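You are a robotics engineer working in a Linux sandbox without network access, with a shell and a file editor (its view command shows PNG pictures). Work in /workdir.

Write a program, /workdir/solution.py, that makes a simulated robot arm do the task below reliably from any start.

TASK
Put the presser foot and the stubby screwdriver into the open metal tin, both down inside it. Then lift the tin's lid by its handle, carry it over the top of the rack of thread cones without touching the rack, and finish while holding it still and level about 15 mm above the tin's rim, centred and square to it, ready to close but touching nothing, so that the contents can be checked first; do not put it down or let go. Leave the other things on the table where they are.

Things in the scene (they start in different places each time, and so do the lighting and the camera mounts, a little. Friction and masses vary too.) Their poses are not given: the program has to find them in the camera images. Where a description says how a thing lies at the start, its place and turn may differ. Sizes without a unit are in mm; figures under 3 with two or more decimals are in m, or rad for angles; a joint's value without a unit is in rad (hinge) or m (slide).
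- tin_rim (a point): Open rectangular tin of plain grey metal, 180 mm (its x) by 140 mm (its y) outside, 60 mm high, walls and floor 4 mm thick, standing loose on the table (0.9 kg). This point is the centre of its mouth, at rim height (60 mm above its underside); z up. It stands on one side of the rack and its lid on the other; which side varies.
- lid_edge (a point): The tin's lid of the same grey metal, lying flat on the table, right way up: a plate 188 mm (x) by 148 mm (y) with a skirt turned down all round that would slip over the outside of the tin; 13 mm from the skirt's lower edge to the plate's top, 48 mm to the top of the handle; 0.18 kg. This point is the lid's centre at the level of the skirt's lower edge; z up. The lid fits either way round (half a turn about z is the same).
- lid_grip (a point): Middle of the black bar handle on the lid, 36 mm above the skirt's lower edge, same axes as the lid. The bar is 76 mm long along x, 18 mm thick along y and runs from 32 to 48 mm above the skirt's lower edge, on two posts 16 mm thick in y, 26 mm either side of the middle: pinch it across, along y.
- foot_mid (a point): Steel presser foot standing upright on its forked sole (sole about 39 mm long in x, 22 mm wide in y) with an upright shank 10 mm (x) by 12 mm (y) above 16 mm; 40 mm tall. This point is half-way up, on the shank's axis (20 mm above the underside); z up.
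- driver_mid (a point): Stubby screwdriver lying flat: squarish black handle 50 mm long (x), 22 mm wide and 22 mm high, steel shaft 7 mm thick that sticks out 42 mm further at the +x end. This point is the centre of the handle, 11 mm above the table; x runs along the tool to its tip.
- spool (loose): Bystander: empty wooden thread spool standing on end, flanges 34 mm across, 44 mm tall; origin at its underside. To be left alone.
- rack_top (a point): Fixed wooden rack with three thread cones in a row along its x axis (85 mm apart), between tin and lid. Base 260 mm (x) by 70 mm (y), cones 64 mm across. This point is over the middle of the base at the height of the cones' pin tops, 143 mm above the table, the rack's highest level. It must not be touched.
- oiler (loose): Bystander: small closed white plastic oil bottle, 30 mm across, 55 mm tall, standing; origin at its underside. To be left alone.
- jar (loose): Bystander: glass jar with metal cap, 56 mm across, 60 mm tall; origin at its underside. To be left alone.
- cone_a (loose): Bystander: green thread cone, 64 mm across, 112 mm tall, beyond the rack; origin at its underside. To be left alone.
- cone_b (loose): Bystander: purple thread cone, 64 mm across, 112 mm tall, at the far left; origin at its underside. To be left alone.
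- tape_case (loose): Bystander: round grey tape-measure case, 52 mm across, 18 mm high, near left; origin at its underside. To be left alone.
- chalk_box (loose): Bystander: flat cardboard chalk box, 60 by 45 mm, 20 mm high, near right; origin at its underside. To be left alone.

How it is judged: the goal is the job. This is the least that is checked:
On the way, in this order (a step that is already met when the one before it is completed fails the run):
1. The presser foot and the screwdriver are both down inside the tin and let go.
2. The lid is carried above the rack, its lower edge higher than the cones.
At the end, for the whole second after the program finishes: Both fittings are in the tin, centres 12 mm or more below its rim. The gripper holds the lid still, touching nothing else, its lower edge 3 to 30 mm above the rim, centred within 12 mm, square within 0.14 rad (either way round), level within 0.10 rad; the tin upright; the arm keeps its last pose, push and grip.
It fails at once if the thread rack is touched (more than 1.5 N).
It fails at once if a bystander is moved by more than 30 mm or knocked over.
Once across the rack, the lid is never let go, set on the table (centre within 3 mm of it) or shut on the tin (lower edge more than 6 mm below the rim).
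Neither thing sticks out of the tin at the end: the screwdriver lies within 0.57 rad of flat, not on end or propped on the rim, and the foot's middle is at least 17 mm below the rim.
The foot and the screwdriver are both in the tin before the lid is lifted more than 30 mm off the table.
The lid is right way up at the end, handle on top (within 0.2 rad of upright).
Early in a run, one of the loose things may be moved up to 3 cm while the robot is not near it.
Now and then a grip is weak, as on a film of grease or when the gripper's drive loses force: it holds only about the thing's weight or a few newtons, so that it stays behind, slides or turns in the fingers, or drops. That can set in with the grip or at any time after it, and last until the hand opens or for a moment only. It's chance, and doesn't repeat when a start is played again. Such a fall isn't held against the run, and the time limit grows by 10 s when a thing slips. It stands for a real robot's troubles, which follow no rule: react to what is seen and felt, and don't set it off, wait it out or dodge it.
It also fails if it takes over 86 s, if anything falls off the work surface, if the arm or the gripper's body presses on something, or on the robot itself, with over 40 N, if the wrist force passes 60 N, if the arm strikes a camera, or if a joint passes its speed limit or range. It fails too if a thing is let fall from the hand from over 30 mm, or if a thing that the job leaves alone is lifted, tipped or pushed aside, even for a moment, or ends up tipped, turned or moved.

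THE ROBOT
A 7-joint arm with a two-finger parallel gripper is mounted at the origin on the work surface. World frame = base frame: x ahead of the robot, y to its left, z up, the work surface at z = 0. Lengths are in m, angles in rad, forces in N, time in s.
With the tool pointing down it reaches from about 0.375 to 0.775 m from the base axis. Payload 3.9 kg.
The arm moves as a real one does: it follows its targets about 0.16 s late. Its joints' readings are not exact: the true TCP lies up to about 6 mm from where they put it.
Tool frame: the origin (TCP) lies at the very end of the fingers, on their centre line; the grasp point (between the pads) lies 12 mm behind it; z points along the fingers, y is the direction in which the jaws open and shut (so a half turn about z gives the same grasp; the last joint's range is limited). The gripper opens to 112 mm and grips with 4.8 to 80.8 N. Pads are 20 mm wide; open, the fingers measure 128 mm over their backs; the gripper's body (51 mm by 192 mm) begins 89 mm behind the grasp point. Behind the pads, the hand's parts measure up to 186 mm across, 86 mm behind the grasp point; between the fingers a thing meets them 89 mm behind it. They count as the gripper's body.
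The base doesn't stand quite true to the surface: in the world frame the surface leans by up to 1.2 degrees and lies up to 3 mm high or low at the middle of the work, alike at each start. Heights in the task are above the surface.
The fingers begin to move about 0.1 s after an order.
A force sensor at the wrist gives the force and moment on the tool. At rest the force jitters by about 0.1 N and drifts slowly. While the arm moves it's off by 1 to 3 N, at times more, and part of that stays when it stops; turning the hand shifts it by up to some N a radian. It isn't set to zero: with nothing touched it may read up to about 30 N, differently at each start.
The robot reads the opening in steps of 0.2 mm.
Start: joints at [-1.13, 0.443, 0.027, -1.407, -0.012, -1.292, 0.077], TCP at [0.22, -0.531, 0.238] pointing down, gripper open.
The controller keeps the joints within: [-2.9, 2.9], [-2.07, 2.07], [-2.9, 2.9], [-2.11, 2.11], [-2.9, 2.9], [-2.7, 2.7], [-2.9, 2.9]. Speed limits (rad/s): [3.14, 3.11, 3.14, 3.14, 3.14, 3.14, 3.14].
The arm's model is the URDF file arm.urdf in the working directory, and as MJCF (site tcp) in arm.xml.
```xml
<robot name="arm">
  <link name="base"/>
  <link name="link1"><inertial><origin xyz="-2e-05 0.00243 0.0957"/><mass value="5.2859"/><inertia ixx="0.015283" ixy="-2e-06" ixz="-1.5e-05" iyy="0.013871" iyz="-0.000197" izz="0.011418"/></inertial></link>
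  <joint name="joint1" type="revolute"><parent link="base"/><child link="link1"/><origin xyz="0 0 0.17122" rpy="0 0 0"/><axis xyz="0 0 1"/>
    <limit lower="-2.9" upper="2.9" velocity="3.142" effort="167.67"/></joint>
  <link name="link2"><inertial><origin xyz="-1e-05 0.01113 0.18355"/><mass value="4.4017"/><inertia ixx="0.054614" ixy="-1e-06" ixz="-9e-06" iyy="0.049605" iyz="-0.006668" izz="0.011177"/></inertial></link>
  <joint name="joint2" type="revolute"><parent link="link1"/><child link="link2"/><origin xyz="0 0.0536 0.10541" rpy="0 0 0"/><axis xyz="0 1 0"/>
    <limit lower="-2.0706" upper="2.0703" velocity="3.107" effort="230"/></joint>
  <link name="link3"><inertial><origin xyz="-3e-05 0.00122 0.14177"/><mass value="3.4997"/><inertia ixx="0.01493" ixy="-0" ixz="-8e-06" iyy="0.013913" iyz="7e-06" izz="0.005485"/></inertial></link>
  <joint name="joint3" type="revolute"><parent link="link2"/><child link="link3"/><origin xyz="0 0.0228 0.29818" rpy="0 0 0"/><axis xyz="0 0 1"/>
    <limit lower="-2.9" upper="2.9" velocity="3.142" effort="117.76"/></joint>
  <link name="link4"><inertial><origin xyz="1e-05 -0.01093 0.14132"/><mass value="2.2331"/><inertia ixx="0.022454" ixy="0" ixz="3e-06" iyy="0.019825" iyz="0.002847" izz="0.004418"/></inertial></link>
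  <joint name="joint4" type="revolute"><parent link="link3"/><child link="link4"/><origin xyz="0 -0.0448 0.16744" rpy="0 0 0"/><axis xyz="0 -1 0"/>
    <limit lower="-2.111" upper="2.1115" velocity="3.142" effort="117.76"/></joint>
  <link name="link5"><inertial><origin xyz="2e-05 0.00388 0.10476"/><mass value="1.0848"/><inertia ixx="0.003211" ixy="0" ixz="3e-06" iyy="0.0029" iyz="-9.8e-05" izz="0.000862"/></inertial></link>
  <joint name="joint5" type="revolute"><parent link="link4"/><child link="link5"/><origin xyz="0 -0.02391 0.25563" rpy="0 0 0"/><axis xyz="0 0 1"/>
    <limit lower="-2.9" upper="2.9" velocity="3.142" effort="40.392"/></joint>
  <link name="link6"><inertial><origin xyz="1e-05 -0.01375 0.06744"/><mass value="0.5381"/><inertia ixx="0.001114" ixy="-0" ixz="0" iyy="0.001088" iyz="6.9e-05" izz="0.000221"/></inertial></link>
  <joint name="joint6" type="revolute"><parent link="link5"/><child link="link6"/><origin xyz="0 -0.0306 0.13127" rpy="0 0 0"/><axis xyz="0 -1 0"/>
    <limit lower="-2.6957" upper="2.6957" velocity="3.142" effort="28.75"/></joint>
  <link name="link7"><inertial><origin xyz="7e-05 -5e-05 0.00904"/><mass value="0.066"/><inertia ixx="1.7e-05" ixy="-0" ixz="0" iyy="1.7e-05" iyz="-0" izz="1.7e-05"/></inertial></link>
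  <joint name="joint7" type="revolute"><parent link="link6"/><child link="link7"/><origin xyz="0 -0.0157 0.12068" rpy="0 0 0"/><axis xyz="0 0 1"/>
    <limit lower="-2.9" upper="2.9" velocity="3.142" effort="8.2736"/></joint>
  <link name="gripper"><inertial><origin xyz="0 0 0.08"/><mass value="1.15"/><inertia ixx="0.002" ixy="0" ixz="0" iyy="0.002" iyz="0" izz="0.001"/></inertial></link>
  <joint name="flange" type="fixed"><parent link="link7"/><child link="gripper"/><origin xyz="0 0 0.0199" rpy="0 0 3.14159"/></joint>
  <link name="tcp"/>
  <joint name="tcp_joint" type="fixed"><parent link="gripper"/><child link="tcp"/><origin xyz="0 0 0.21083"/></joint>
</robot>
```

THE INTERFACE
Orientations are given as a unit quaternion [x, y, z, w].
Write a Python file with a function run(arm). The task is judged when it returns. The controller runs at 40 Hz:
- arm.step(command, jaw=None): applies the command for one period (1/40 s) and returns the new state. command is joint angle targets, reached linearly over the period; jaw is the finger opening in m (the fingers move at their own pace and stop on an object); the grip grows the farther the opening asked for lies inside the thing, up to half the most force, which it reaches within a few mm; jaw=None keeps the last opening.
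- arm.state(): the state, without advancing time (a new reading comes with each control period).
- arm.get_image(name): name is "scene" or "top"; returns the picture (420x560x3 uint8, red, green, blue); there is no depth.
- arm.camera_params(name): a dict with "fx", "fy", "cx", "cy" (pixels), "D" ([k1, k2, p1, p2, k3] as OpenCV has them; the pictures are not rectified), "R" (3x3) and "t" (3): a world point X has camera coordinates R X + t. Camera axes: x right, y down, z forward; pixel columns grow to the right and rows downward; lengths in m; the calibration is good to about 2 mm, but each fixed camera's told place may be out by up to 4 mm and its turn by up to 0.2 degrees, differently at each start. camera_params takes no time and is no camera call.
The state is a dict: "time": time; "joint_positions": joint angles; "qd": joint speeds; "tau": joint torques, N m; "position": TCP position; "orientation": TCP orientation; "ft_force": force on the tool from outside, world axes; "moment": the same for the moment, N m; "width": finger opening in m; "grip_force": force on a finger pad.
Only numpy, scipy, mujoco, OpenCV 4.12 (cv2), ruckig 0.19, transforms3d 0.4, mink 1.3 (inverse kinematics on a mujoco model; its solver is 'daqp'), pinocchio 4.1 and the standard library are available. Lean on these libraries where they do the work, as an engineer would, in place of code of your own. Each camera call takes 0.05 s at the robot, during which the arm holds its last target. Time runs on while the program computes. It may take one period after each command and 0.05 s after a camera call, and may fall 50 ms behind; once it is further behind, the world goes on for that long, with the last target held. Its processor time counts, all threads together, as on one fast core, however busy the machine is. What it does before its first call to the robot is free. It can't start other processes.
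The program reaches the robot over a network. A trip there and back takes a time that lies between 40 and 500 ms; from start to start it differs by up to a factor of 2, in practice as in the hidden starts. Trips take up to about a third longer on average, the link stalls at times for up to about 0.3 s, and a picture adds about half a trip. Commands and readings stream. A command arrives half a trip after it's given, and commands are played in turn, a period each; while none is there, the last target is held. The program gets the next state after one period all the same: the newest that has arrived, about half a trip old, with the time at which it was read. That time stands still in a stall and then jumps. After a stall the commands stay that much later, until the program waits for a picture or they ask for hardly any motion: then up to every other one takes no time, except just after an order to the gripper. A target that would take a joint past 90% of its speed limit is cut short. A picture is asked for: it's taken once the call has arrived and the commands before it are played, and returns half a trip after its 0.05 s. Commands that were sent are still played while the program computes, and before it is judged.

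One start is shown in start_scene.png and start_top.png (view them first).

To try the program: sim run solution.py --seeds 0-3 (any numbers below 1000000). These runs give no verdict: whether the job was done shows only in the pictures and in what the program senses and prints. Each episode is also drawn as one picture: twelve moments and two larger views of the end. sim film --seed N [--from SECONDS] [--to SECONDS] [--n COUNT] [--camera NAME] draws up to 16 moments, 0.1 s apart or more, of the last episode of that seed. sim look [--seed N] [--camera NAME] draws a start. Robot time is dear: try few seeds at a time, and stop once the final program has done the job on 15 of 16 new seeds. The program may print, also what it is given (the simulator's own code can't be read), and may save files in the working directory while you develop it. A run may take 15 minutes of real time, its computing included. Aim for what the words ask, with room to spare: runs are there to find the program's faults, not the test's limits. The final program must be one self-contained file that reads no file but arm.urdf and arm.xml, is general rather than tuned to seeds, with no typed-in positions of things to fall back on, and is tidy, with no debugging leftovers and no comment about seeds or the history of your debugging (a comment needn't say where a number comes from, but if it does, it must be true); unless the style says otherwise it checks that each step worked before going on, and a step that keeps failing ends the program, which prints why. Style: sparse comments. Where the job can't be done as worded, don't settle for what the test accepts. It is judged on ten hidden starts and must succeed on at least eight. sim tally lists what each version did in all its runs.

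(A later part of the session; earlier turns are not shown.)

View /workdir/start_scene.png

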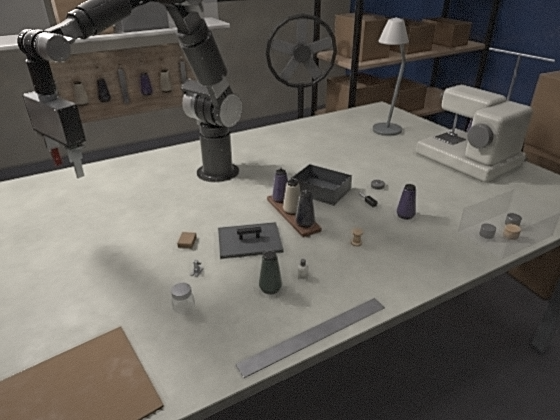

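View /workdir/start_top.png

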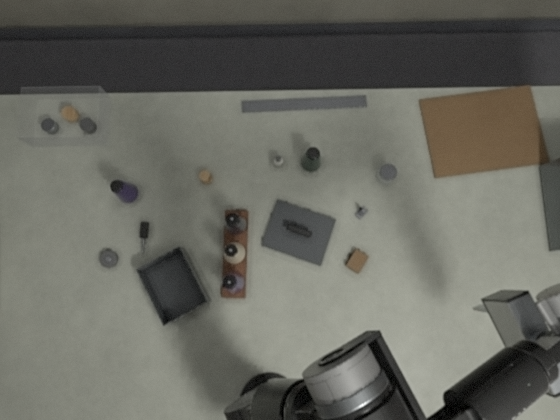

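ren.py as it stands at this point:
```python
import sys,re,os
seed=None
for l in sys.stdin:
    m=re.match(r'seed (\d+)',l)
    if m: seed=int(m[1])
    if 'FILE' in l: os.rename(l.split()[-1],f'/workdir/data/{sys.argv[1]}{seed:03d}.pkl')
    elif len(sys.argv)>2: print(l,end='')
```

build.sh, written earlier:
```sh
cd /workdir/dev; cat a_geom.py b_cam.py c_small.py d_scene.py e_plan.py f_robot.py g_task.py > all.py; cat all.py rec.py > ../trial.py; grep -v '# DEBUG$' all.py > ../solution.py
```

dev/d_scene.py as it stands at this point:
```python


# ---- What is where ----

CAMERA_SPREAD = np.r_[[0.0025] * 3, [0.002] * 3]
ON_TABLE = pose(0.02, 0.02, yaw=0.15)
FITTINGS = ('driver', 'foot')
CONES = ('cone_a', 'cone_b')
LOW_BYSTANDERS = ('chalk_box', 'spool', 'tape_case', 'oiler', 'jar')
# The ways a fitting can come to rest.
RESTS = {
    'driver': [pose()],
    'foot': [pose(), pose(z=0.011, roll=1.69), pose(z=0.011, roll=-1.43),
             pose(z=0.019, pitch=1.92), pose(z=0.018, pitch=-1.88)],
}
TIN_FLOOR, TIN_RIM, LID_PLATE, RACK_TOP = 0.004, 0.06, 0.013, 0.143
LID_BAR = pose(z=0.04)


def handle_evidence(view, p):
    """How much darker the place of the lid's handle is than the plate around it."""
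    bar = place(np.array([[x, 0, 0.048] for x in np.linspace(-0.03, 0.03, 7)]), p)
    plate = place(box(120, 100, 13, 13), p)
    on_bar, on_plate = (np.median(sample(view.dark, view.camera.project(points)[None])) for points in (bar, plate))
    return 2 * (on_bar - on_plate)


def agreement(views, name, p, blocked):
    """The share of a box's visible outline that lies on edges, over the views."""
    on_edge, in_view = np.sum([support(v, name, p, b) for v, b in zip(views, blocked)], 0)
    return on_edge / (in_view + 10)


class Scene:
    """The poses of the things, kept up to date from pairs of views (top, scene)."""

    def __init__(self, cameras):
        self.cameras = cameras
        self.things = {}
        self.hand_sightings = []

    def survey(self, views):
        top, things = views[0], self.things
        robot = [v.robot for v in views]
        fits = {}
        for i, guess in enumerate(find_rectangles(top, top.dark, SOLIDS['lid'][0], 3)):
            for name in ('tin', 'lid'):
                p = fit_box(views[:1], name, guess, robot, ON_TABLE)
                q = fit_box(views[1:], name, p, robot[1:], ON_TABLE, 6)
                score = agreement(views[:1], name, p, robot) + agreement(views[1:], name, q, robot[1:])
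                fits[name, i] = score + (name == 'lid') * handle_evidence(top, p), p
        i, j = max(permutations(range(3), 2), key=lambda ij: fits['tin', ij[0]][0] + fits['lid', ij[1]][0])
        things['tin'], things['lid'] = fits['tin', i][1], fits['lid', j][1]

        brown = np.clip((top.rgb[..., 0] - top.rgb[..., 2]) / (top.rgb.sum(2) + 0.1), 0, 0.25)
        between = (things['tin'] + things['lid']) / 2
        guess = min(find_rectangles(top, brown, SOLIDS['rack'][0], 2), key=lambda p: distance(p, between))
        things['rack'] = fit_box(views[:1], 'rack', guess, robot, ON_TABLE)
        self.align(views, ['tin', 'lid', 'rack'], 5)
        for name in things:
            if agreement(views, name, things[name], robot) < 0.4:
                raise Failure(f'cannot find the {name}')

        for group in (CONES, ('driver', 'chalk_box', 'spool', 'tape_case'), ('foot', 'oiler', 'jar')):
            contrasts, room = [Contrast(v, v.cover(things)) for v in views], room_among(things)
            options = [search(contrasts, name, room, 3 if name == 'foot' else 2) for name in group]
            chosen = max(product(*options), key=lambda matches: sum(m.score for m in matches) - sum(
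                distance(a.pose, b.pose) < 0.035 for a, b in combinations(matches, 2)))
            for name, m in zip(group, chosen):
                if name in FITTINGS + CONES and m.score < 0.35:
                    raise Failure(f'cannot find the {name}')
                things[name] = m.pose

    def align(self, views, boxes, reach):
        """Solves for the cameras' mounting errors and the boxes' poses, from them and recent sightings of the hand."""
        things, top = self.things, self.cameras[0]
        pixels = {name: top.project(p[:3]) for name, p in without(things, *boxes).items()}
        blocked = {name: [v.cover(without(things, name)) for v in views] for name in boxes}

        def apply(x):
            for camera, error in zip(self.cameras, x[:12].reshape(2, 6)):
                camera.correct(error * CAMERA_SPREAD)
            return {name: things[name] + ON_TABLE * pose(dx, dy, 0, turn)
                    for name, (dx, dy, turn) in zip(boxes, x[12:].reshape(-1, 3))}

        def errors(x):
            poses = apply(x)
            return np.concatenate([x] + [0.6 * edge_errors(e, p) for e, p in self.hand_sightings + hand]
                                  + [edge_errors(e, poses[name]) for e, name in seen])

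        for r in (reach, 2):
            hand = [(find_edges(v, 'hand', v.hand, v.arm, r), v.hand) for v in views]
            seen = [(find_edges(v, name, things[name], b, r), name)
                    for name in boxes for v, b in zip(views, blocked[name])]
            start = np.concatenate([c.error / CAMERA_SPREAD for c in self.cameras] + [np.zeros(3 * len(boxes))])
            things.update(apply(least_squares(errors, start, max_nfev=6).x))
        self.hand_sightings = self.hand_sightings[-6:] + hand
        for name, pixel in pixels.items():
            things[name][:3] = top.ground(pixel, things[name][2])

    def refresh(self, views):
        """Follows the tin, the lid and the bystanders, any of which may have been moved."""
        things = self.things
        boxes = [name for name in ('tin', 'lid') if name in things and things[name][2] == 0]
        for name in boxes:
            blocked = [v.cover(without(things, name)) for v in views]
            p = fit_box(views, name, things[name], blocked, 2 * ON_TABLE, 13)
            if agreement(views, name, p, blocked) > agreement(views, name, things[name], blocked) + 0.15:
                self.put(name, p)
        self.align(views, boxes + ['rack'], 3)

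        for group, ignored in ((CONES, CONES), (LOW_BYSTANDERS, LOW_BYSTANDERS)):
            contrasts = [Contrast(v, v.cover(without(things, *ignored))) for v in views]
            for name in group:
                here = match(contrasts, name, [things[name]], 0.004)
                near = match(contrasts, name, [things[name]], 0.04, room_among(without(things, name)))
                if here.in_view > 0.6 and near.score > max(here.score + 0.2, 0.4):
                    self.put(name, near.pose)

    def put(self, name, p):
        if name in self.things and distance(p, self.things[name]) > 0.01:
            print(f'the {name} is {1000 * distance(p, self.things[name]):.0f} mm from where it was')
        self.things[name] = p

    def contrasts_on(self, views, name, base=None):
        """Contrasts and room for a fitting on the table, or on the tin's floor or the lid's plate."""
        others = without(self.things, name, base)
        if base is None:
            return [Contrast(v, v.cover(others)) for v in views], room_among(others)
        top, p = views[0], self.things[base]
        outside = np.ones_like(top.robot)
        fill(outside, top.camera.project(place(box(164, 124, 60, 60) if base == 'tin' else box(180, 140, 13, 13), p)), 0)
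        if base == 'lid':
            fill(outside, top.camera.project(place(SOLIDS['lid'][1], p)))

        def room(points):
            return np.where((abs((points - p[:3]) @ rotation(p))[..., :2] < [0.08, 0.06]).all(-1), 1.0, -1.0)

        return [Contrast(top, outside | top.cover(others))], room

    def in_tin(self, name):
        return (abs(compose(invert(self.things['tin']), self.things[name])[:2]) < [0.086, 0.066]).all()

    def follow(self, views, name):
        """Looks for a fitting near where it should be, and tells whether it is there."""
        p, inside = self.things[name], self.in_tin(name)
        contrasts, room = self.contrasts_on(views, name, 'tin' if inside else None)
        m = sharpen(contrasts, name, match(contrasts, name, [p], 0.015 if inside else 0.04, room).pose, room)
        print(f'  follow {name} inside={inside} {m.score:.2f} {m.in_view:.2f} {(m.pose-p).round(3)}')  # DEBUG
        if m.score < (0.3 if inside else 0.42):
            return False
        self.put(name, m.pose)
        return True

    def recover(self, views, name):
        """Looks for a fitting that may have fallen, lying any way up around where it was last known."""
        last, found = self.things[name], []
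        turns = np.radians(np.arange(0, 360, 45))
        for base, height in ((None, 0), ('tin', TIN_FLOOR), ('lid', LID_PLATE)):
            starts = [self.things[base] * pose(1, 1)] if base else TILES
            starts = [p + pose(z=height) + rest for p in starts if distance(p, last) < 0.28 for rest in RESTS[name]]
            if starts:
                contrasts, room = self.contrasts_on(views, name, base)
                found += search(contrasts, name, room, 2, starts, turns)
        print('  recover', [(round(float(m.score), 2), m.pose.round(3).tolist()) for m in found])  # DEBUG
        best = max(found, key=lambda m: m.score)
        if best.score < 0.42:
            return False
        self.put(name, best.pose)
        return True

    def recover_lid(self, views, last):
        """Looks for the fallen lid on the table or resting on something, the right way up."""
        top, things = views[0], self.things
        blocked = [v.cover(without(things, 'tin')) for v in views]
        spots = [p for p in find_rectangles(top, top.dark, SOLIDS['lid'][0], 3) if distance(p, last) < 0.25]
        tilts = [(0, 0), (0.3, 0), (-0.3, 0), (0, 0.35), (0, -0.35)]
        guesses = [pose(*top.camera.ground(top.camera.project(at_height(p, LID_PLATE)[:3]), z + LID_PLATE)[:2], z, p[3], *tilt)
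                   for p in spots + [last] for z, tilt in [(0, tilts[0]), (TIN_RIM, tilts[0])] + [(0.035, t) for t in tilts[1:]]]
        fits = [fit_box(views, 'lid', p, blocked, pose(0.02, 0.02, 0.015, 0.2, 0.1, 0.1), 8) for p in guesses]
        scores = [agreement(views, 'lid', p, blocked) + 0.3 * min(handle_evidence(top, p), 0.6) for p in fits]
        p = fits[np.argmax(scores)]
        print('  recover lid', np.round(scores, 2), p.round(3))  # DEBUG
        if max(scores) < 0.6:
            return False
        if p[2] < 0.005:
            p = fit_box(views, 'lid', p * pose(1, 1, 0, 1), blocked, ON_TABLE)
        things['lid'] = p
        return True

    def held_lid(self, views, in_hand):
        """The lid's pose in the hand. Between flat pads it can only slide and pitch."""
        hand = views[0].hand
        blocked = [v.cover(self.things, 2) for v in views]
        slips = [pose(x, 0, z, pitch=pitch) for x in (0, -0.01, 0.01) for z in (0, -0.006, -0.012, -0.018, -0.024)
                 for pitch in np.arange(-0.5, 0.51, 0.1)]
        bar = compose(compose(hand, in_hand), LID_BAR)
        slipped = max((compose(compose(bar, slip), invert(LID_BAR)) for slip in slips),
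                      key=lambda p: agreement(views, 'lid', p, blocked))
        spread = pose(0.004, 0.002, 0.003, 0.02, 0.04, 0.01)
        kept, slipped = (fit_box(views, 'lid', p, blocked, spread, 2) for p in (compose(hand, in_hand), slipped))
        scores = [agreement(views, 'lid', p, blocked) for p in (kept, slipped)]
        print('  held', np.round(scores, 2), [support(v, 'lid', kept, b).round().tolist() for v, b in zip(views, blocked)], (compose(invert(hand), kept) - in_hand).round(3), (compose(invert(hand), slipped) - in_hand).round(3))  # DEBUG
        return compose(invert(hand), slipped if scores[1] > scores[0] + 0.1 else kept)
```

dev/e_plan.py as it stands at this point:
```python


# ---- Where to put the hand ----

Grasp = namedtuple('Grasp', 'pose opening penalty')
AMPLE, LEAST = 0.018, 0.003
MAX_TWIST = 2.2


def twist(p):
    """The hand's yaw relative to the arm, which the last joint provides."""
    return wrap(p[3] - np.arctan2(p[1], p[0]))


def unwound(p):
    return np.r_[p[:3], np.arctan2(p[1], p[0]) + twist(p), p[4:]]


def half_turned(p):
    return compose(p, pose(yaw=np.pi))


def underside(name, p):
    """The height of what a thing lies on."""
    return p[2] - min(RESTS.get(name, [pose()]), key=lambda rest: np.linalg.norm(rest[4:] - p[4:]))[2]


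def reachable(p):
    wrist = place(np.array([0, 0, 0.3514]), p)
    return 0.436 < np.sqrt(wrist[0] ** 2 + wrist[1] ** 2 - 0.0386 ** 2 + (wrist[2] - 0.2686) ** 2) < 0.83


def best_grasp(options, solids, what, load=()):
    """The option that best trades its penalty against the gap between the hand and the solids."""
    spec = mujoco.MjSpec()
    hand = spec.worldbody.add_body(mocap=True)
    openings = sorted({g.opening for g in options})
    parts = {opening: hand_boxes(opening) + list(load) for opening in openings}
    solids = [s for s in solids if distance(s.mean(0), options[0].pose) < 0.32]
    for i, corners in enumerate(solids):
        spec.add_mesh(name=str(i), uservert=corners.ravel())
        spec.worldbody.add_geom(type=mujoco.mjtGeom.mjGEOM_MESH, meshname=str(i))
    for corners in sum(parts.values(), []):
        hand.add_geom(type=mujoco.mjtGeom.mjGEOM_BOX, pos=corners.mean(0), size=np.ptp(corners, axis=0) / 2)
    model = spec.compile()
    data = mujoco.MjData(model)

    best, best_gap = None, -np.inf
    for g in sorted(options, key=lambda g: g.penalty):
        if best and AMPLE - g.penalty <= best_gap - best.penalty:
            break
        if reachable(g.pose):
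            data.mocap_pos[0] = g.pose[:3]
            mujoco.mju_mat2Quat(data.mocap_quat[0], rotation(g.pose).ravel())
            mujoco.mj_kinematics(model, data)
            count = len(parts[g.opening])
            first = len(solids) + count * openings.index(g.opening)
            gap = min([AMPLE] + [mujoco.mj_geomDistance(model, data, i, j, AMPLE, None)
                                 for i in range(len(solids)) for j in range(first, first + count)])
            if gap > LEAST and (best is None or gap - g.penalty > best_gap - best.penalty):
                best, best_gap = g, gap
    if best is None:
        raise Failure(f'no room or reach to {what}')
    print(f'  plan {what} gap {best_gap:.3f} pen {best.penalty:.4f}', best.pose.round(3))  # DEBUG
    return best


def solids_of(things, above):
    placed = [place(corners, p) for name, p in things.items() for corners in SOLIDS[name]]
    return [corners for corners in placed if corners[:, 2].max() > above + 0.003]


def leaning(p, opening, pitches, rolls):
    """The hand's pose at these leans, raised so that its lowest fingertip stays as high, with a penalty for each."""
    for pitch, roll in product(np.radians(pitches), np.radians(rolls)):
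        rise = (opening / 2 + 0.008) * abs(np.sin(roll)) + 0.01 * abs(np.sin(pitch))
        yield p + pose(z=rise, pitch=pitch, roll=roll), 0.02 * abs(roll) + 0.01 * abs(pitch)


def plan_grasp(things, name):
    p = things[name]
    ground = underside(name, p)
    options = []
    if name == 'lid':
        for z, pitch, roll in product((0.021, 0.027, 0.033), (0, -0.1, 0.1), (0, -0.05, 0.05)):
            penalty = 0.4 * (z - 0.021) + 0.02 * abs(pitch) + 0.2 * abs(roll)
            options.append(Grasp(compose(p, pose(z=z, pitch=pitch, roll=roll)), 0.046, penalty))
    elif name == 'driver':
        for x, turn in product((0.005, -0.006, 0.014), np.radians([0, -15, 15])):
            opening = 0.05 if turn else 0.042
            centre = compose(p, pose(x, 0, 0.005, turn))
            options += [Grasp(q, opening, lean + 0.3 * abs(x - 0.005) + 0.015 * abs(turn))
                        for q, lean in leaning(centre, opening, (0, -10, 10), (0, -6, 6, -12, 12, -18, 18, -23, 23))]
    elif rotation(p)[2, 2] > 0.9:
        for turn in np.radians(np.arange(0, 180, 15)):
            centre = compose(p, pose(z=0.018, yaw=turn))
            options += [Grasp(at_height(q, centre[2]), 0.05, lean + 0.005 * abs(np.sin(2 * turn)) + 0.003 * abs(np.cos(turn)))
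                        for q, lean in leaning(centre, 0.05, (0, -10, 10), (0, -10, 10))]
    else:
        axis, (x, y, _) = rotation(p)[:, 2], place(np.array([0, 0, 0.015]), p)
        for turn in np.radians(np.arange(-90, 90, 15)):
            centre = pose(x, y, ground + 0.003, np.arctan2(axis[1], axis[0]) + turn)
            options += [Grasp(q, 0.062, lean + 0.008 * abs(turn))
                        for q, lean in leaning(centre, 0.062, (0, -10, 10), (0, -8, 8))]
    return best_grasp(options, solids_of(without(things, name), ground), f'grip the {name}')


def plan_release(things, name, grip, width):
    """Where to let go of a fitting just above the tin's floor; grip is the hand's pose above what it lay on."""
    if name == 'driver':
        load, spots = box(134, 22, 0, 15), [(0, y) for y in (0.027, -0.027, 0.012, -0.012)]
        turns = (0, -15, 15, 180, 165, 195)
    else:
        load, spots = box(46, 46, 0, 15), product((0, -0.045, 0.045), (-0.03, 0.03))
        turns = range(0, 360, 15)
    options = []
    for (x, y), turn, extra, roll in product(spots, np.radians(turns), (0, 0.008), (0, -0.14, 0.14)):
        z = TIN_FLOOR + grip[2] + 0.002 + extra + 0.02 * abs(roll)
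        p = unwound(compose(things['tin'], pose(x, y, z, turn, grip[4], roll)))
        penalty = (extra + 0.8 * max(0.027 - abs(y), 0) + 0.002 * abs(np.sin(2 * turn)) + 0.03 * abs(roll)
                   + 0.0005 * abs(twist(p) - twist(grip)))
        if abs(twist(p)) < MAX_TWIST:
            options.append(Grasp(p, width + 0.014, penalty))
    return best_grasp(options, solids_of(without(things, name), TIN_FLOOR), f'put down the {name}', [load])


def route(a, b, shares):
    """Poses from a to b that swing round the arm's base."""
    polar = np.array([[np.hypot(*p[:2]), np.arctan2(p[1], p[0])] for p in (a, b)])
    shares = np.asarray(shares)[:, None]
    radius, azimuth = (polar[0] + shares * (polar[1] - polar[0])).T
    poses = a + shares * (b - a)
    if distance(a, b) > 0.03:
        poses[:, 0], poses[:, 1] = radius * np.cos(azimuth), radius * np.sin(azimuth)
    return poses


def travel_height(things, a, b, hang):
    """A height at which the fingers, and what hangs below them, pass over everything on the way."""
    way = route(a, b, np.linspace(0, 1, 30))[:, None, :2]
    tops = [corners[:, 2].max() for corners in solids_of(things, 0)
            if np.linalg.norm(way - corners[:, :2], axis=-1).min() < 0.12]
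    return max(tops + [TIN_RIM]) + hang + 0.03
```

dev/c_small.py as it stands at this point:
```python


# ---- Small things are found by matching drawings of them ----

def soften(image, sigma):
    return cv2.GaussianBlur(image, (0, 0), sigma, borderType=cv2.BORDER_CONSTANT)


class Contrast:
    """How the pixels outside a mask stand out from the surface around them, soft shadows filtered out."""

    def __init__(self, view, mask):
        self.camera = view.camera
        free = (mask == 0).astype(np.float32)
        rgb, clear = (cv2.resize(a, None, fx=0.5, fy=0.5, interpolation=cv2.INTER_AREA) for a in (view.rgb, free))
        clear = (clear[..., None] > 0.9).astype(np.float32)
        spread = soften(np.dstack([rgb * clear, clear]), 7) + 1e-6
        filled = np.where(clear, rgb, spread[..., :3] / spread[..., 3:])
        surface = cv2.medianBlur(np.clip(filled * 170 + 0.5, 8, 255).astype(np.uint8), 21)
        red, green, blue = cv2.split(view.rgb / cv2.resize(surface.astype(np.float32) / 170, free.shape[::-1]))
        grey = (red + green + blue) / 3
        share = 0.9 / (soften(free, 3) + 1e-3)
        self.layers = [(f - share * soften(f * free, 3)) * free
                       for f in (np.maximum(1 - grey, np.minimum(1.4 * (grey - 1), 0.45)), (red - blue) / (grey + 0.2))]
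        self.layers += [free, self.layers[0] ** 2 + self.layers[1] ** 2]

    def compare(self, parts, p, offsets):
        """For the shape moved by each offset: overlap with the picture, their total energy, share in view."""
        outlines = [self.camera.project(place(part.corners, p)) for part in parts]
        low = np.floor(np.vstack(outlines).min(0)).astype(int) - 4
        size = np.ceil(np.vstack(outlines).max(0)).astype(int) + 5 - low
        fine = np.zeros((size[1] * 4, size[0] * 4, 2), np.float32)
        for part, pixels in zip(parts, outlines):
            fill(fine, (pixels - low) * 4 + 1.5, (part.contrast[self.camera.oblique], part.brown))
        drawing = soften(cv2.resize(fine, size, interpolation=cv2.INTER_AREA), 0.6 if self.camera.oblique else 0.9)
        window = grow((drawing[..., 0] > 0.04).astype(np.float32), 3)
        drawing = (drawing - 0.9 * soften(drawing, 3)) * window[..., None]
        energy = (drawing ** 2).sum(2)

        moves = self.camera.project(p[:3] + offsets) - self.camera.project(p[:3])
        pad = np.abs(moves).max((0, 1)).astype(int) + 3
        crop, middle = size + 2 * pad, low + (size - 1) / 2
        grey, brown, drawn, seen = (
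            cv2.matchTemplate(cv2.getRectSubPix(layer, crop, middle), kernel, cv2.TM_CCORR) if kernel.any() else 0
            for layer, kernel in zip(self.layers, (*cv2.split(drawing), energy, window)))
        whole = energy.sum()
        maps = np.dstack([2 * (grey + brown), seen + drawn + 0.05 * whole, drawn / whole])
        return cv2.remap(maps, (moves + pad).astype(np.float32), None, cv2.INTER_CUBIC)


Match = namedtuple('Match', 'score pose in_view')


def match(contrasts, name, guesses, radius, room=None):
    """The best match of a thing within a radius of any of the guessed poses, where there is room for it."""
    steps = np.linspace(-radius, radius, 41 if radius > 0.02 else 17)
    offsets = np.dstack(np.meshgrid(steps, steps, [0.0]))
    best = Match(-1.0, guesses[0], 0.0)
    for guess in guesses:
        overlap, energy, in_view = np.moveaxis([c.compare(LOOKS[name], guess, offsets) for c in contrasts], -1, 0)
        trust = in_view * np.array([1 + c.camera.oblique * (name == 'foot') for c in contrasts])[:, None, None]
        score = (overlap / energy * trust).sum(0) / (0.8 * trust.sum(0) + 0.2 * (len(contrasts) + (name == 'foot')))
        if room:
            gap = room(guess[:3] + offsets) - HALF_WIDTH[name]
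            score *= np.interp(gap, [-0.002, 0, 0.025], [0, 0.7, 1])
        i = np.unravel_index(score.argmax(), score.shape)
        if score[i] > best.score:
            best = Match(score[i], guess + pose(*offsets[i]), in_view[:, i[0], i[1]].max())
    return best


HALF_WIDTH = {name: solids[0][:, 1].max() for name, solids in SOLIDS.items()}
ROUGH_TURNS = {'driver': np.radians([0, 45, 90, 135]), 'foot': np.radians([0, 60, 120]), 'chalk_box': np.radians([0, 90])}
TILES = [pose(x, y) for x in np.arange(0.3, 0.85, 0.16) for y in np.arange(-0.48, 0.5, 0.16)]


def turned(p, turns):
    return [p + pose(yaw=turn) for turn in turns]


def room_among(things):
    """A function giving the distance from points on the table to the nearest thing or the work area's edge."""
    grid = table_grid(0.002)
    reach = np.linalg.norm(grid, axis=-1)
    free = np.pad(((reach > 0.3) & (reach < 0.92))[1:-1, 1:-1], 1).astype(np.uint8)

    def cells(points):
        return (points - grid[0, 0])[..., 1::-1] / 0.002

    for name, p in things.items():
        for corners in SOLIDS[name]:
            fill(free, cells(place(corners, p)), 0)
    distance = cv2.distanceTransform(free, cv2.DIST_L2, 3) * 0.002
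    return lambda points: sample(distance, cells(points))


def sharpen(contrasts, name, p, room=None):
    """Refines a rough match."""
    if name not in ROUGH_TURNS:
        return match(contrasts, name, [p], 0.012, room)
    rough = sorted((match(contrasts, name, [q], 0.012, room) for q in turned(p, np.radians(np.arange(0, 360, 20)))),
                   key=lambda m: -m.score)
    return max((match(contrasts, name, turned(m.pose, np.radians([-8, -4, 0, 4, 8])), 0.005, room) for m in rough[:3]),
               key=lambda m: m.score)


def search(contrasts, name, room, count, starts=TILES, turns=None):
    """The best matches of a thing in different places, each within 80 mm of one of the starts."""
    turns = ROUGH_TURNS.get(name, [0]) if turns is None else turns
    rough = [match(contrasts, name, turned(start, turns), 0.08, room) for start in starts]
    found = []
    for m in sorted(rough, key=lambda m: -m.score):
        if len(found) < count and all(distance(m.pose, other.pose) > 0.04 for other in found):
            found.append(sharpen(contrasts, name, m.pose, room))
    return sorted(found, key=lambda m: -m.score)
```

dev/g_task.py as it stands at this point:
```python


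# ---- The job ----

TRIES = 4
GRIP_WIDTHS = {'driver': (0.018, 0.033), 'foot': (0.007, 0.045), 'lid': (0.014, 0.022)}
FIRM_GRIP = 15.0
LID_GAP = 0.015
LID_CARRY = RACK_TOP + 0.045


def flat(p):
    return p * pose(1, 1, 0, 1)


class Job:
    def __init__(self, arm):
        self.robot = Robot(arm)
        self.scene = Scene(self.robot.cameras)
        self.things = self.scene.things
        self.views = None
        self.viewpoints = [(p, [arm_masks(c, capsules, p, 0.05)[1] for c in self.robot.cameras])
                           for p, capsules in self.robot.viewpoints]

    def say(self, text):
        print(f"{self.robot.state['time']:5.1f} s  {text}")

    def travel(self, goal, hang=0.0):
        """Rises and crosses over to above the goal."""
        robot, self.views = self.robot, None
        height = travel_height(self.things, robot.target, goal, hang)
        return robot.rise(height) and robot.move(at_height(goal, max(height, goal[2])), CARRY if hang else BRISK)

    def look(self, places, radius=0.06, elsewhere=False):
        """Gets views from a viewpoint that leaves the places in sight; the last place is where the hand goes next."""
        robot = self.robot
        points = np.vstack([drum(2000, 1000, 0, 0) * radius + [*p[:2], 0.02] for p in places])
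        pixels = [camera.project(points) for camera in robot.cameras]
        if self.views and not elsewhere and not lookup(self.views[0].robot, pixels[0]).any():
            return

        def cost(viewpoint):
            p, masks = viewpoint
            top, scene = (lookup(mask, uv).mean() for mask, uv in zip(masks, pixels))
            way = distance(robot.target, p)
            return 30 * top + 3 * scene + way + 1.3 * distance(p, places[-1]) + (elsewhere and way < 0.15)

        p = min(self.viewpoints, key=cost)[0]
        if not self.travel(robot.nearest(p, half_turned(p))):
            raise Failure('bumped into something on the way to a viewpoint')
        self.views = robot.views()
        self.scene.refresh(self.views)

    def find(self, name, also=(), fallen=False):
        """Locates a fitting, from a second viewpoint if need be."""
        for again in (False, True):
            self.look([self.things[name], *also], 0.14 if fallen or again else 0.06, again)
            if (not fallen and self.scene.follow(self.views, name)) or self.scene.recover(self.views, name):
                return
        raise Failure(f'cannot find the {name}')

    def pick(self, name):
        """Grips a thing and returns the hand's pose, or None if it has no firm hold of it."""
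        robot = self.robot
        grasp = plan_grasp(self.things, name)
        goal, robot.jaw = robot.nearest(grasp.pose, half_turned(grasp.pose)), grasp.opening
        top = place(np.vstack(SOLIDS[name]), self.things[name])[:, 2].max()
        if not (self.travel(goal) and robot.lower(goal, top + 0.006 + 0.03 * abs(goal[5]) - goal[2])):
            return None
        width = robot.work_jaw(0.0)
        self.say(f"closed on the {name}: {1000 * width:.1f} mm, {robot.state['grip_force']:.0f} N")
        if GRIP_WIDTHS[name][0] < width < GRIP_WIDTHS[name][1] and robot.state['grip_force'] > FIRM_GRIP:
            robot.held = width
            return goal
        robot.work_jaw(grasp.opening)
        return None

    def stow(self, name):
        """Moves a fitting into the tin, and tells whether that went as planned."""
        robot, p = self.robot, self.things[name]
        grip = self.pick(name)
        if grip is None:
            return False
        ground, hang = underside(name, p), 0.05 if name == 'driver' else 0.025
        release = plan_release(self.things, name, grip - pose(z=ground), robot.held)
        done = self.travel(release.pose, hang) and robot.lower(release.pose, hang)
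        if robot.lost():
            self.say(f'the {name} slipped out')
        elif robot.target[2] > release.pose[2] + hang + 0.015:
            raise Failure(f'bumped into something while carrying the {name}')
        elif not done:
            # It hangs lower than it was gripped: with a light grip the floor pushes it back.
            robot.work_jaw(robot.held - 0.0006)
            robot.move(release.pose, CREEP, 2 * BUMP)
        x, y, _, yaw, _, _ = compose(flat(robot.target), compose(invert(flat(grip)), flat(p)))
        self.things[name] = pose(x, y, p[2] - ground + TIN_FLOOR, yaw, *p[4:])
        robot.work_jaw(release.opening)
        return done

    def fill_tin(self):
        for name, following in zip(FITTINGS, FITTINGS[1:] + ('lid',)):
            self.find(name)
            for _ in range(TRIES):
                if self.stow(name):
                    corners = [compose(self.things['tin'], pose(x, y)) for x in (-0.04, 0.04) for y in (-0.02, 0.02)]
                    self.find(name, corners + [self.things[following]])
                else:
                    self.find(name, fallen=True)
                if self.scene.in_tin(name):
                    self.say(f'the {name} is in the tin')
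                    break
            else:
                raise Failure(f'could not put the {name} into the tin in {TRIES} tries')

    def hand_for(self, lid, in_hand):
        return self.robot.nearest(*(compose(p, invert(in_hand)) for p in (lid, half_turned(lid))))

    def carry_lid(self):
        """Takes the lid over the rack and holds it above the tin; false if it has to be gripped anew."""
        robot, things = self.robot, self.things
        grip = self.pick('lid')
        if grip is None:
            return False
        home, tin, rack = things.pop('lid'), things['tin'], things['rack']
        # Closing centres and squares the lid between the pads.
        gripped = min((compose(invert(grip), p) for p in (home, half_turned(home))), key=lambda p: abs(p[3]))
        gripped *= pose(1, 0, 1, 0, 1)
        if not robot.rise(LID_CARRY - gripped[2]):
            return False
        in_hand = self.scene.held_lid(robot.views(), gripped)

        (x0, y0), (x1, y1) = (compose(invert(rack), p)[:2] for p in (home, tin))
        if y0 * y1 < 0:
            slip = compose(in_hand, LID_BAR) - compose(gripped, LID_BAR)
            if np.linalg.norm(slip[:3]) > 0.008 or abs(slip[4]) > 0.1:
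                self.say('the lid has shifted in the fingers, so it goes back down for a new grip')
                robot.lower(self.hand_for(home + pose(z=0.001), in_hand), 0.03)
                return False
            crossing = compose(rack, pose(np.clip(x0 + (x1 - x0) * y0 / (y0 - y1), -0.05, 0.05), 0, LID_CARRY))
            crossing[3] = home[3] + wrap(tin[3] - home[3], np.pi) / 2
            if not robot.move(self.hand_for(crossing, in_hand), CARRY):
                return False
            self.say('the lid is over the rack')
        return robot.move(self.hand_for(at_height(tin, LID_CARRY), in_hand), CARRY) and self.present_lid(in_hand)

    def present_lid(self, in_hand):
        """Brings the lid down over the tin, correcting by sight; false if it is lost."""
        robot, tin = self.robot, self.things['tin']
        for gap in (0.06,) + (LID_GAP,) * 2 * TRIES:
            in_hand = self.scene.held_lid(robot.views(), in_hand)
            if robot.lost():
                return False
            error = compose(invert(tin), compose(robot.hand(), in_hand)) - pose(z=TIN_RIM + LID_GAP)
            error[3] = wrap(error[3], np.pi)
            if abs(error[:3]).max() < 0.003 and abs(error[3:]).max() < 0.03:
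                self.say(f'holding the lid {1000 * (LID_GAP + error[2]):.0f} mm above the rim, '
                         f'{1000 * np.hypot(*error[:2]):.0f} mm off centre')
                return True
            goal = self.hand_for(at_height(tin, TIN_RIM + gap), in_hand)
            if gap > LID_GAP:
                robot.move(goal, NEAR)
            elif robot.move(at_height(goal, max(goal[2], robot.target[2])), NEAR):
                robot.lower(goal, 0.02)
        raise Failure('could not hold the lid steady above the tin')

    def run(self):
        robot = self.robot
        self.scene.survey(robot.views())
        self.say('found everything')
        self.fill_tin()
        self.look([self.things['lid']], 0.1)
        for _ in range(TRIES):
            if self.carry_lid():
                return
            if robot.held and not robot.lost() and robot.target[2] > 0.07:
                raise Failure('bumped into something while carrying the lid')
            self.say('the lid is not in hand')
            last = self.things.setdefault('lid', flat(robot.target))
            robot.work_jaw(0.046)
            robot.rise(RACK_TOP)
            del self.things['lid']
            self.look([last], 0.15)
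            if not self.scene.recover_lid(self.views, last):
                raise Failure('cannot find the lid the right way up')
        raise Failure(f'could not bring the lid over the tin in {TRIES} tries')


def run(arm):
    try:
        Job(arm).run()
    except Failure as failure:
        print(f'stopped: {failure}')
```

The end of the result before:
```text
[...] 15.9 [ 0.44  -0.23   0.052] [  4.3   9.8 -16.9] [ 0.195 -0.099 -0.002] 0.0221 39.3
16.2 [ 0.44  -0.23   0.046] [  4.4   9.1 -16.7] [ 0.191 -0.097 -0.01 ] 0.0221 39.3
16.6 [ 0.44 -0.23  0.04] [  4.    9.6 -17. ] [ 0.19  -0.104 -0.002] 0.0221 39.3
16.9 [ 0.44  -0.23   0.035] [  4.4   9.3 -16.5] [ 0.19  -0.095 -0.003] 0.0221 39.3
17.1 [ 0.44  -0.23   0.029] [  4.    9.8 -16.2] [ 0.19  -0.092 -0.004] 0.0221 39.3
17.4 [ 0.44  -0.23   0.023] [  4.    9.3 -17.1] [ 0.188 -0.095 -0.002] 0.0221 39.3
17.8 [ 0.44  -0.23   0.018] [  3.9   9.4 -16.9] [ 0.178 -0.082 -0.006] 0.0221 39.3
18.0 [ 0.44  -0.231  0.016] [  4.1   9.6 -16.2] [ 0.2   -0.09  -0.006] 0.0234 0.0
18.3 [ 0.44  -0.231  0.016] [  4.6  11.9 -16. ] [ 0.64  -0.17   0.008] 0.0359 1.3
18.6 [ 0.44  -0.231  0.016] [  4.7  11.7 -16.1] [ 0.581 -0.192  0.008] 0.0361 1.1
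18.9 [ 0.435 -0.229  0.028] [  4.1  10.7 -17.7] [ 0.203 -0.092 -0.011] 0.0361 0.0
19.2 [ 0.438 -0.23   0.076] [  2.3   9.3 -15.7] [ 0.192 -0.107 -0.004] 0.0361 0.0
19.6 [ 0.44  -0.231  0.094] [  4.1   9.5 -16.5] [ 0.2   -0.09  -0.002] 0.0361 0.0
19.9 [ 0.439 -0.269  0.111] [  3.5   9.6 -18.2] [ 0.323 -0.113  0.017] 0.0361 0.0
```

```bash
cd /workdir/dev; python - <<'E'
s=open('d_scene.py').read()
a=s.index("    def refresh");b=s.index("    def put(")
s=s[:a]+'''    def flat_boxes(self):
        return [name for name in ('tin', 'lid') if name in self.things and self.things[name][2] == 0]

    def notice_moves(self, views):
        """Follows any loose thing on the table that has clearly been moved, and tells whether there was one."""
        things, moves = self.things, {}
        for name in self.flat_boxes():
            blocked = [v.cover(without(things, name)) for v in views]
            before = agreement(views, name, things[name], blocked)
            if before < 0.75:
                p = fit_box(views, name, things[name], blocked, 2 * ON_TABLE, 13)
                if agreement(views, name, p, blocked) > max(before + 0.15, 0.55):
                    moves[name] = p
        low = LOW_BYSTANDERS + tuple(name for name in FITTINGS if name in things and underside(name, things[name]) == 0)
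        for group in (CONES, low):
            contrasts = [Contrast(v, v.cover(without(things | moves, *group))) for v in views]
            for name in group:
                here = match(contrasts, name, [things[name]], 0.003)
                if here.in_view > 0.6 and here.score < 0.5:
                    near = match(contrasts, name, [things[name]], 0.036, room_among(without(things, name)))
                    if near.score > max(here.score + 0.2, 0.4):
                        moves[name] = near.pose
        for name, p in moves.items():
            print(f'the {name} has moved by {1000 * distance(p, things[name]):.0f} mm')
        things.update(moves)
        return bool(moves)

    def refresh(self, views):
        self.notice_moves(views)
        self.align(views, self.flat_boxes() + ['rack'], 3)

'''+s[s.index("    def contrasts_on"):]
s=s.replace("        self.put(name, m.pose)\n","        if not inside:\n            self.things[name] = m.pose\n").replace("        self.put(name, best.pose)\n","        self.things[name] = best.pose\n")
s=s.replace("return [Contrast(top, outside | top.cover(others))], room","return [Contrast(top, outside | top.cover(others), 9, 1.4)], room")
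a=s.index("        hand = views[0].hand\n")
s=s[:a]+'''        hand = views[0].hand
        blocked = [v.cover(without(self.things, 'tin'), 2) | v.cover({'tin': self.things['tin']}, 0) for v in views]
        spread = pose(0.002, 0.002, 0.003, 0.015, 0.04, 0.01)
        p = fit_box(views, 'lid', compose(hand, in_hand), blocked, spread, 2)
        on_edge, in_view = np.sum([support(v, 'lid', p, b) for v, b in zip(views, blocked)], 0)
        print('  held', [support(v, 'lid', p, b).round().tolist() for v, b in zip(views, blocked)], (compose(invert(hand), p) - in_hand).round(3))  # DEBUG
        if on_edge < 0.75 * in_view:
            bar = compose(compose(hand, in_hand), LID_BAR)
            slips = [compose(compose(bar, pose(z=z, pitch=pitch)), invert(LID_BAR))
                     for z in np.arange(-0.028, 0.001, 0.004) for pitch in np.arange(-0.6, 0.61, 0.06)]
            q = fit_box(views, 'lid', max(slips, key=lambda q: agreement(views, 'lid', q, blocked)), blocked, spread, 2)
            print('  slipped?', agreement(views, 'lid', q, blocked), agreement(views, 'lid', p, blocked), (compose(invert(hand), q) - in_hand).round(3))  # DEBUG
            if agreement(views, 'lid', q, blocked) > max(agreement(views, 'lid', p, blocked) + 0.2, 0.6):
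                p = q
        return compose(invert(hand), p)
'''
u=open('e_plan.py').read()
a=u.index("def underside");b=u.index("def reachable")
s=s.replace("def handle_evidence",u[a:b]+"def handle_evidence");open('e_plan.py','w').write(u[:a]+u[b:])
s=s.replace("    return p[2] - min(RESTS.get(name, [pose()]), key=lambda rest: np.linalg.norm(rest[4:] - p[4:]))[2]","    rest = min(RESTS.get(name, [pose()]), key=lambda rest: np.linalg.norm(rest[4:] - p[4:]))\n    return round(p[2] - rest[2], 4)")
s=s.replace("            things[name][:3] = top.ground(pixel, things[name][2])","            things[name] = np.r_[top.ground(pixel, things[name][2])[:2], things[name][2:]]")
open('d_scene.py','w').write(s)
s=open('c_small.py').read()
s=s.replace("def __init__(self, view, mask):","def __init__(self, view, mask, span=21, gain=1.0):").replace(".astype(np.uint8), 21)",".astype(np.uint8), span)").replace("np.maximum(1 - grey, np.minimum(1.4 * (grey - 1), 0.45))","np.maximum(gain * (1 - grey), np.minimum(1.4 * (grey - 1), 0.45))")
open('c_small.py','w').write(s)
s=open('g_task.py').read()
a=s.index("        grasp = plan_grasp(self");b=s.index("        width = robot.work_jaw(0.0)")
s=s[:a]+'''        grasp = plan_grasp(self.things, name)
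        goal, robot.jaw = robot.nearest(grasp.pose, half_turned(grasp.pose)), grasp.opening
        if not self.travel(goal):
            return None
        if self.scene.notice_moves(robot.views()):
            if name in FITTINGS:
                self.find(name)
            else:
                self.look([self.things[name]], 0.09)
            grasp = plan_grasp(self.things, name)
            goal, robot.jaw = robot.nearest(grasp.pose, half_turned(grasp.pose)), grasp.opening
            if not self.travel(goal):
                return None
        top = place(np.vstack(SOLIDS[name]), self.things[name])[:, 2].max()
        if not robot.lower(goal, top + 0.006 + 0.03 * abs(goal[5]) - goal[2]):
            return None
'''+s[b:]
a=s.index("        robot, p = self.robot, self.things[name]");b=s.index("        if robot.lost():\n            self.say(f'the {name} slipped")
s=s[:a]+'''        robot = self.robot
        grip = self.pick(name)
        if grip is None:
            return False
        p = self.things.pop(name)
        ground, hang = underside(name, p), 0.05 if name == 'driver' else 0.025
        release = plan_release(self.things, name, grip - pose(z=ground), robot.held)
        done = self.travel(release.pose, hang)
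        if done and self.scene.notice_moves(robot.views()):
            release = plan_release(self.things, name, grip - pose(z=ground), robot.held)
            done = self.travel(release.pose, hang)
        done = done and robot.lower(release.pose, hang)
'''+s[b:]
s=s.replace("self.look([self.things['lid']], 0.1)","self.look([self.things['lid']])")
open('g_task.py','w').write(s)
s=open('rec.py').read()
s=s.replace("    try: _run","""    L['calls'] = []
    def hook(n):
        f = getattr(Scene, n)
        def g(self, views, *a):
            L['calls'].append((n, len(L['shots']) // 2 - 1, {k: v.copy() for k, v in self.things.items()}, [c.error.copy() for c in self.cameras], a))
            return f(self, views, *a)
        setattr(Scene, n, g)
    for n in ('follow', 'recover', 'recover_lid', 'held_lid', 'notice_moves'): hook(n)
    try: _run""")
open('rec.py','w').write(s)
E
sh build.sh; cd ..; time sim run trial.py --seeds 21-24 | python ren.py run v
```

```text
seed 21: ran (15.65 s, 2.47 s of it while the program computed)
  peaks (forces smoothed over 0.04 s; joint_speed as a share of its limit): {'wrist_N': 27.49, 'joint_speed': 0.36}
  printed:
      0.4 s  found everything
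      follow driver inside=False 0.83 1.00 [-0.001  0.     0.     0.     0.     0.   ]
      plan grip the driver gap 0.018 pen 0.0000 [ 0.606  0.158  0.005 -0.279  0.     0.   ]
    the lid has moved by 22 mm
      follow driver inside=False 0.82 1.00 [0.001 0.    0.    0.    0.    0.   ]
      plan grip the driver gap 0.018 pen 0.0000 [ 0.606  0.158  0.005 -0.279  0.     0.   ]
    felt a contact at [0.606 0.158 0.023]
    felt a contact at [0.606 0.158 0.023]
    stopped: bumped into something on the way to a viewpoint
seed 22: ran (60.14 s, 2.89 s of it while the program computed)
  peaks (forces smoothed over 0.04 s; joint_speed as a share of its limit): {'wrist_N': 3.55, 'joint_speed': 0.61}
  printed:
      0.3 s  found everything
      follow driver inside=False 0.79 1.00 [ 0. -0.  0.  0.  0.  0.]
      plan grip the driver gap 0.018 pen 0.0000 [0.507 0.445 0.005 1.78  0.    0.   ]
    the foot has moved by 17 mm
      follow driver inside=False 0.78 1.00 [ 0.    -0.001  0.     0.     0.     0.   ]
      plan grip the driver gap 0.018 pen 0.0000 [0.506 0.447 0.005 1.78  0.    0.   ]
     13.6 s  closed on the driver: 21.9 mm, 40 N
      plan put down the driver gap 0.013 pen 0.0043 [ 0.352  0.265  0.014  1.809 -0.     0.14 ]
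      follow driver inside=True 0.36 0.88 [-0.01  -0.012  0.     0.768  0.     0.   ]
     25.2 s  the driver is in the tin
      follow foot inside=False 0.81 1.00 [ 0.001 -0.001  0.    -0.07   0.     0.   ]
      plan grip the foot gap 0.018 pen 0.0030 [ 0.653 -0.131  0.018 -2.025  0.     0.   ]
     31.5 s  closed on the foot: 11.6 mm, 40 N
      plan put down the foot gap 0.013 pen 0.0001 [ 0.407  0.279  0.024  1.814 -0.     0.   ]
      follow foot inside=True 0.33 1.00 [-0.005  0.014  0.     3.7    0.     0.   ]
     42.5 s  the foot is in the tin
      plan grip the lid gap 0.018 pen 0.0000 [ 0.482 -0.13   0.021  1.983 -0.     0.   ]
     49.2 s  closed on the lid: 17.6 mm, 40 N
      held [[38.0, 38.0], [73.0, 76.0]] [ 0.    -0.001 -0.001 -0.004 -0.009  0.002]
     52.5 s  the lid is over the rack
      held [[28.0, 28.0], [85.0, 85.0]] [ 0.001 -0.001 -0.001 -0.002 -0.005  0.001]
      held [[24.0, 24.0], [60.0, 60.0]] [ 0.001 -0.     0.     0.001 -0.003  0.001]
      held [[24.0, 31.0], [40.0, 40.0]] [ 0.    -0.    -0.     0.    -0.004 -0.   ]
     58.7 s  holding the lid 15 mm above the rim, 0 mm off centre
seed 23: ran (48.77 s, 4.71 s of it while the program computed)
  peaks (forces smoothed over 0.04 s; joint_speed as a share of its limit): {'wrist_N': 43.15, 'joint_speed': 0.34}
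  printed:
      0.3 s  found everything
      follow driver inside=False 0.85 1.00 [ 0.001 -0.001  0.     0.     0.     0.   ]
      plan grip the driver gap 0.018 pen 0.0080 [ 0.679 -0.141  0.016  2.932  0.    -0.401]
    the lid has moved by 16 mm
      follow driver inside=False 0.86 1.00 [-0.001  0.001  0.     0.     0.     0.   ]
      plan grip the driver gap 0.017 pen 0.0080 [ 0.678 -0.139  0.016  2.932  0.    -0.401]
     13.2 s  closed on the driver: 10.5 mm, 10 N
      recover [(0.84, [0.685, -0.135, 0.0, 2.932, 0.0, 0.0]), (0.36, [0.727, 0.081, 0.0, 11.292, 0.0, 0.0]), (0.58, [0.565, -0.226, 0.004, 5.847, 0.0, 0.0])]
      plan grip the driver gap 0.018 pen 0.0098 [ 0.68  -0.134  0.018  2.932 -0.175 -0.401]
     23.1 s  closed on the driver: 12.3 mm, 37 N
      recover [(0.85, [0.684, -0.132, 0.0, 2.862, 0.0, 0.0]), (0.35, [0.727, 0.081, 0.0, 11.292, 0.0, 0.0]), (0.57, [0.565, -0.226, 0.004, 5.847, 0.0, 0.0])]
      plan grip the driver gap 0.016 pen 0.0098 [ 0.679 -0.131  0.018  2.862 -0.175 -0.401]
     32.6 s  closed on the driver: 12.0 mm, 37 N
      recover [(0.85, [0.687, -0.129, 0.0, 2.793, 0.0, 0.0]), (0.36, [0.726, 0.081, 0.0, 11.292, 0.0, 0.0]), (0.55, [0.565, -0.226, 0.004, 5.847, 0.0, 0.0])]
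      plan grip the driver gap 0.018 pen 0.0131 [ 0.693 -0.132  0.018  2.793 -0.175 -0.401]
     42.9 s  closed on the driver: 3.8 mm, 47 N
    the driver has moved by 10 mm
      recover [(0.74, [0.692, -0.121, 0.0, 2.793, 0.0, 0.0]), (0.36, [0.727, 0.081, 0.0, 11.292, 0.0, 0.0]), (0.58, [0.566, -0.226, 0.004, 5.847, 0.0, 0.0])]
    stopped: could not put the driver into the tin in 4 tries
seed 24: ran (70.62 s, 3.23 s of it while the program computed)
  peaks (forces smoothed over 0.04 s; joint_speed as a share of its limit): {'wrist_N': 2.78, 'joint_speed': 0.63}
  printed:
      0.4 s  found everything
    the foot has moved by 23 mm
      follow driver inside=False 0.67 1.00 [ 0.     0.001  0.    -0.07   0.     0.   ]
      plan grip the driver gap 0.018 pen 0.0000 [ 0.416  0.398  0.005 -1.431  0.     0.   ]
     10.7 s  closed on the driver: 21.9 mm, 40 N
      plan put down the driver gap 0.010 pen 0.0004 [ 0.453 -0.292  0.011  1.246 -0.     0.   ]
      follow driver inside=True 0.43 1.00 [-0.015 -0.023  0.    -0.07   0.     0.   ]
     24.4 s  the driver is in the tin
      follow foot inside=False 0.76 1.00 [0.   0.   0.   0.07 0.   0.  ]
      plan grip the foot gap 0.018 pen 0.0000 [ 0.593 -0.287  0.018 -1.082  0.     0.   ]
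     30.1 s  closed on the foot: 9.8 mm, 40 N
      plan put down the foot gap 0.013 pen 0.0003 [ 0.384 -0.317  0.024 -1.897 -0.     0.   ]
      follow foot inside=True 0.40 0.99 [-0.002  0.002  0.    -0.14   0.     0.   ]
     40.0 s  the foot is in the tin
      plan grip the lid gap 0.018 pen 0.0000 [ 0.523  0.119  0.021  2.045 -0.     0.   ]
     46.7 s  closed on the lid: 17.6 mm, 40 N
     48.1 s  the lid is not in hand
      recover lid [1.13 0.81 0.92 0.89 0.55 0.94 1.13 0.8  0.88 0.92 0.94 0.55] [ 5.160e-01  1.170e-01 -1.000e-03  2.032e+00  1.300e-02 -1.300e-02]
      plan grip the lid gap 0.018 pen 0.0000 [ 0.517  0.117  0.021  2.034 -0.     0.   ]
     58.9 s  closed on the lid: 17.6 mm, 40 N
      held [[62.0, 62.0], [85.0, 85.0]] [-0.002 -0.001 -0.002 -0.001 -0.012  0.001]
     62.5 s  the lid is over the rack
      held [[19.0, 20.0], [94.0, 94.0]] [-0.001 -0.001  0.001  0.001  0.013  0.004]
      held [[11.0, 11.0], [70.0, 70.0]] [-0.    -0.    -0.001 -0.    -0.003  0.001]
      held [[9.0, 9.0], [56.0, 58.0]] [-0.    -0.     0.     0.001  0.003 -0.   ]
     69.2 s  holding the lid 15 mm above the rim, 0 mm off centre
seed 21 drawn, picture: /workdir/pics/film_79_21.png
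seed 22 drawn, picture: /workdir/pics/film_79_22.png
seed 23 drawn, picture: /workdir/pics/film_79_23.png
seed 24 drawn, picture: /workdir/pics/film_79_24.png
4 run

real	1m41.820s
user	0m0.088s
sys	0m0.011s
```

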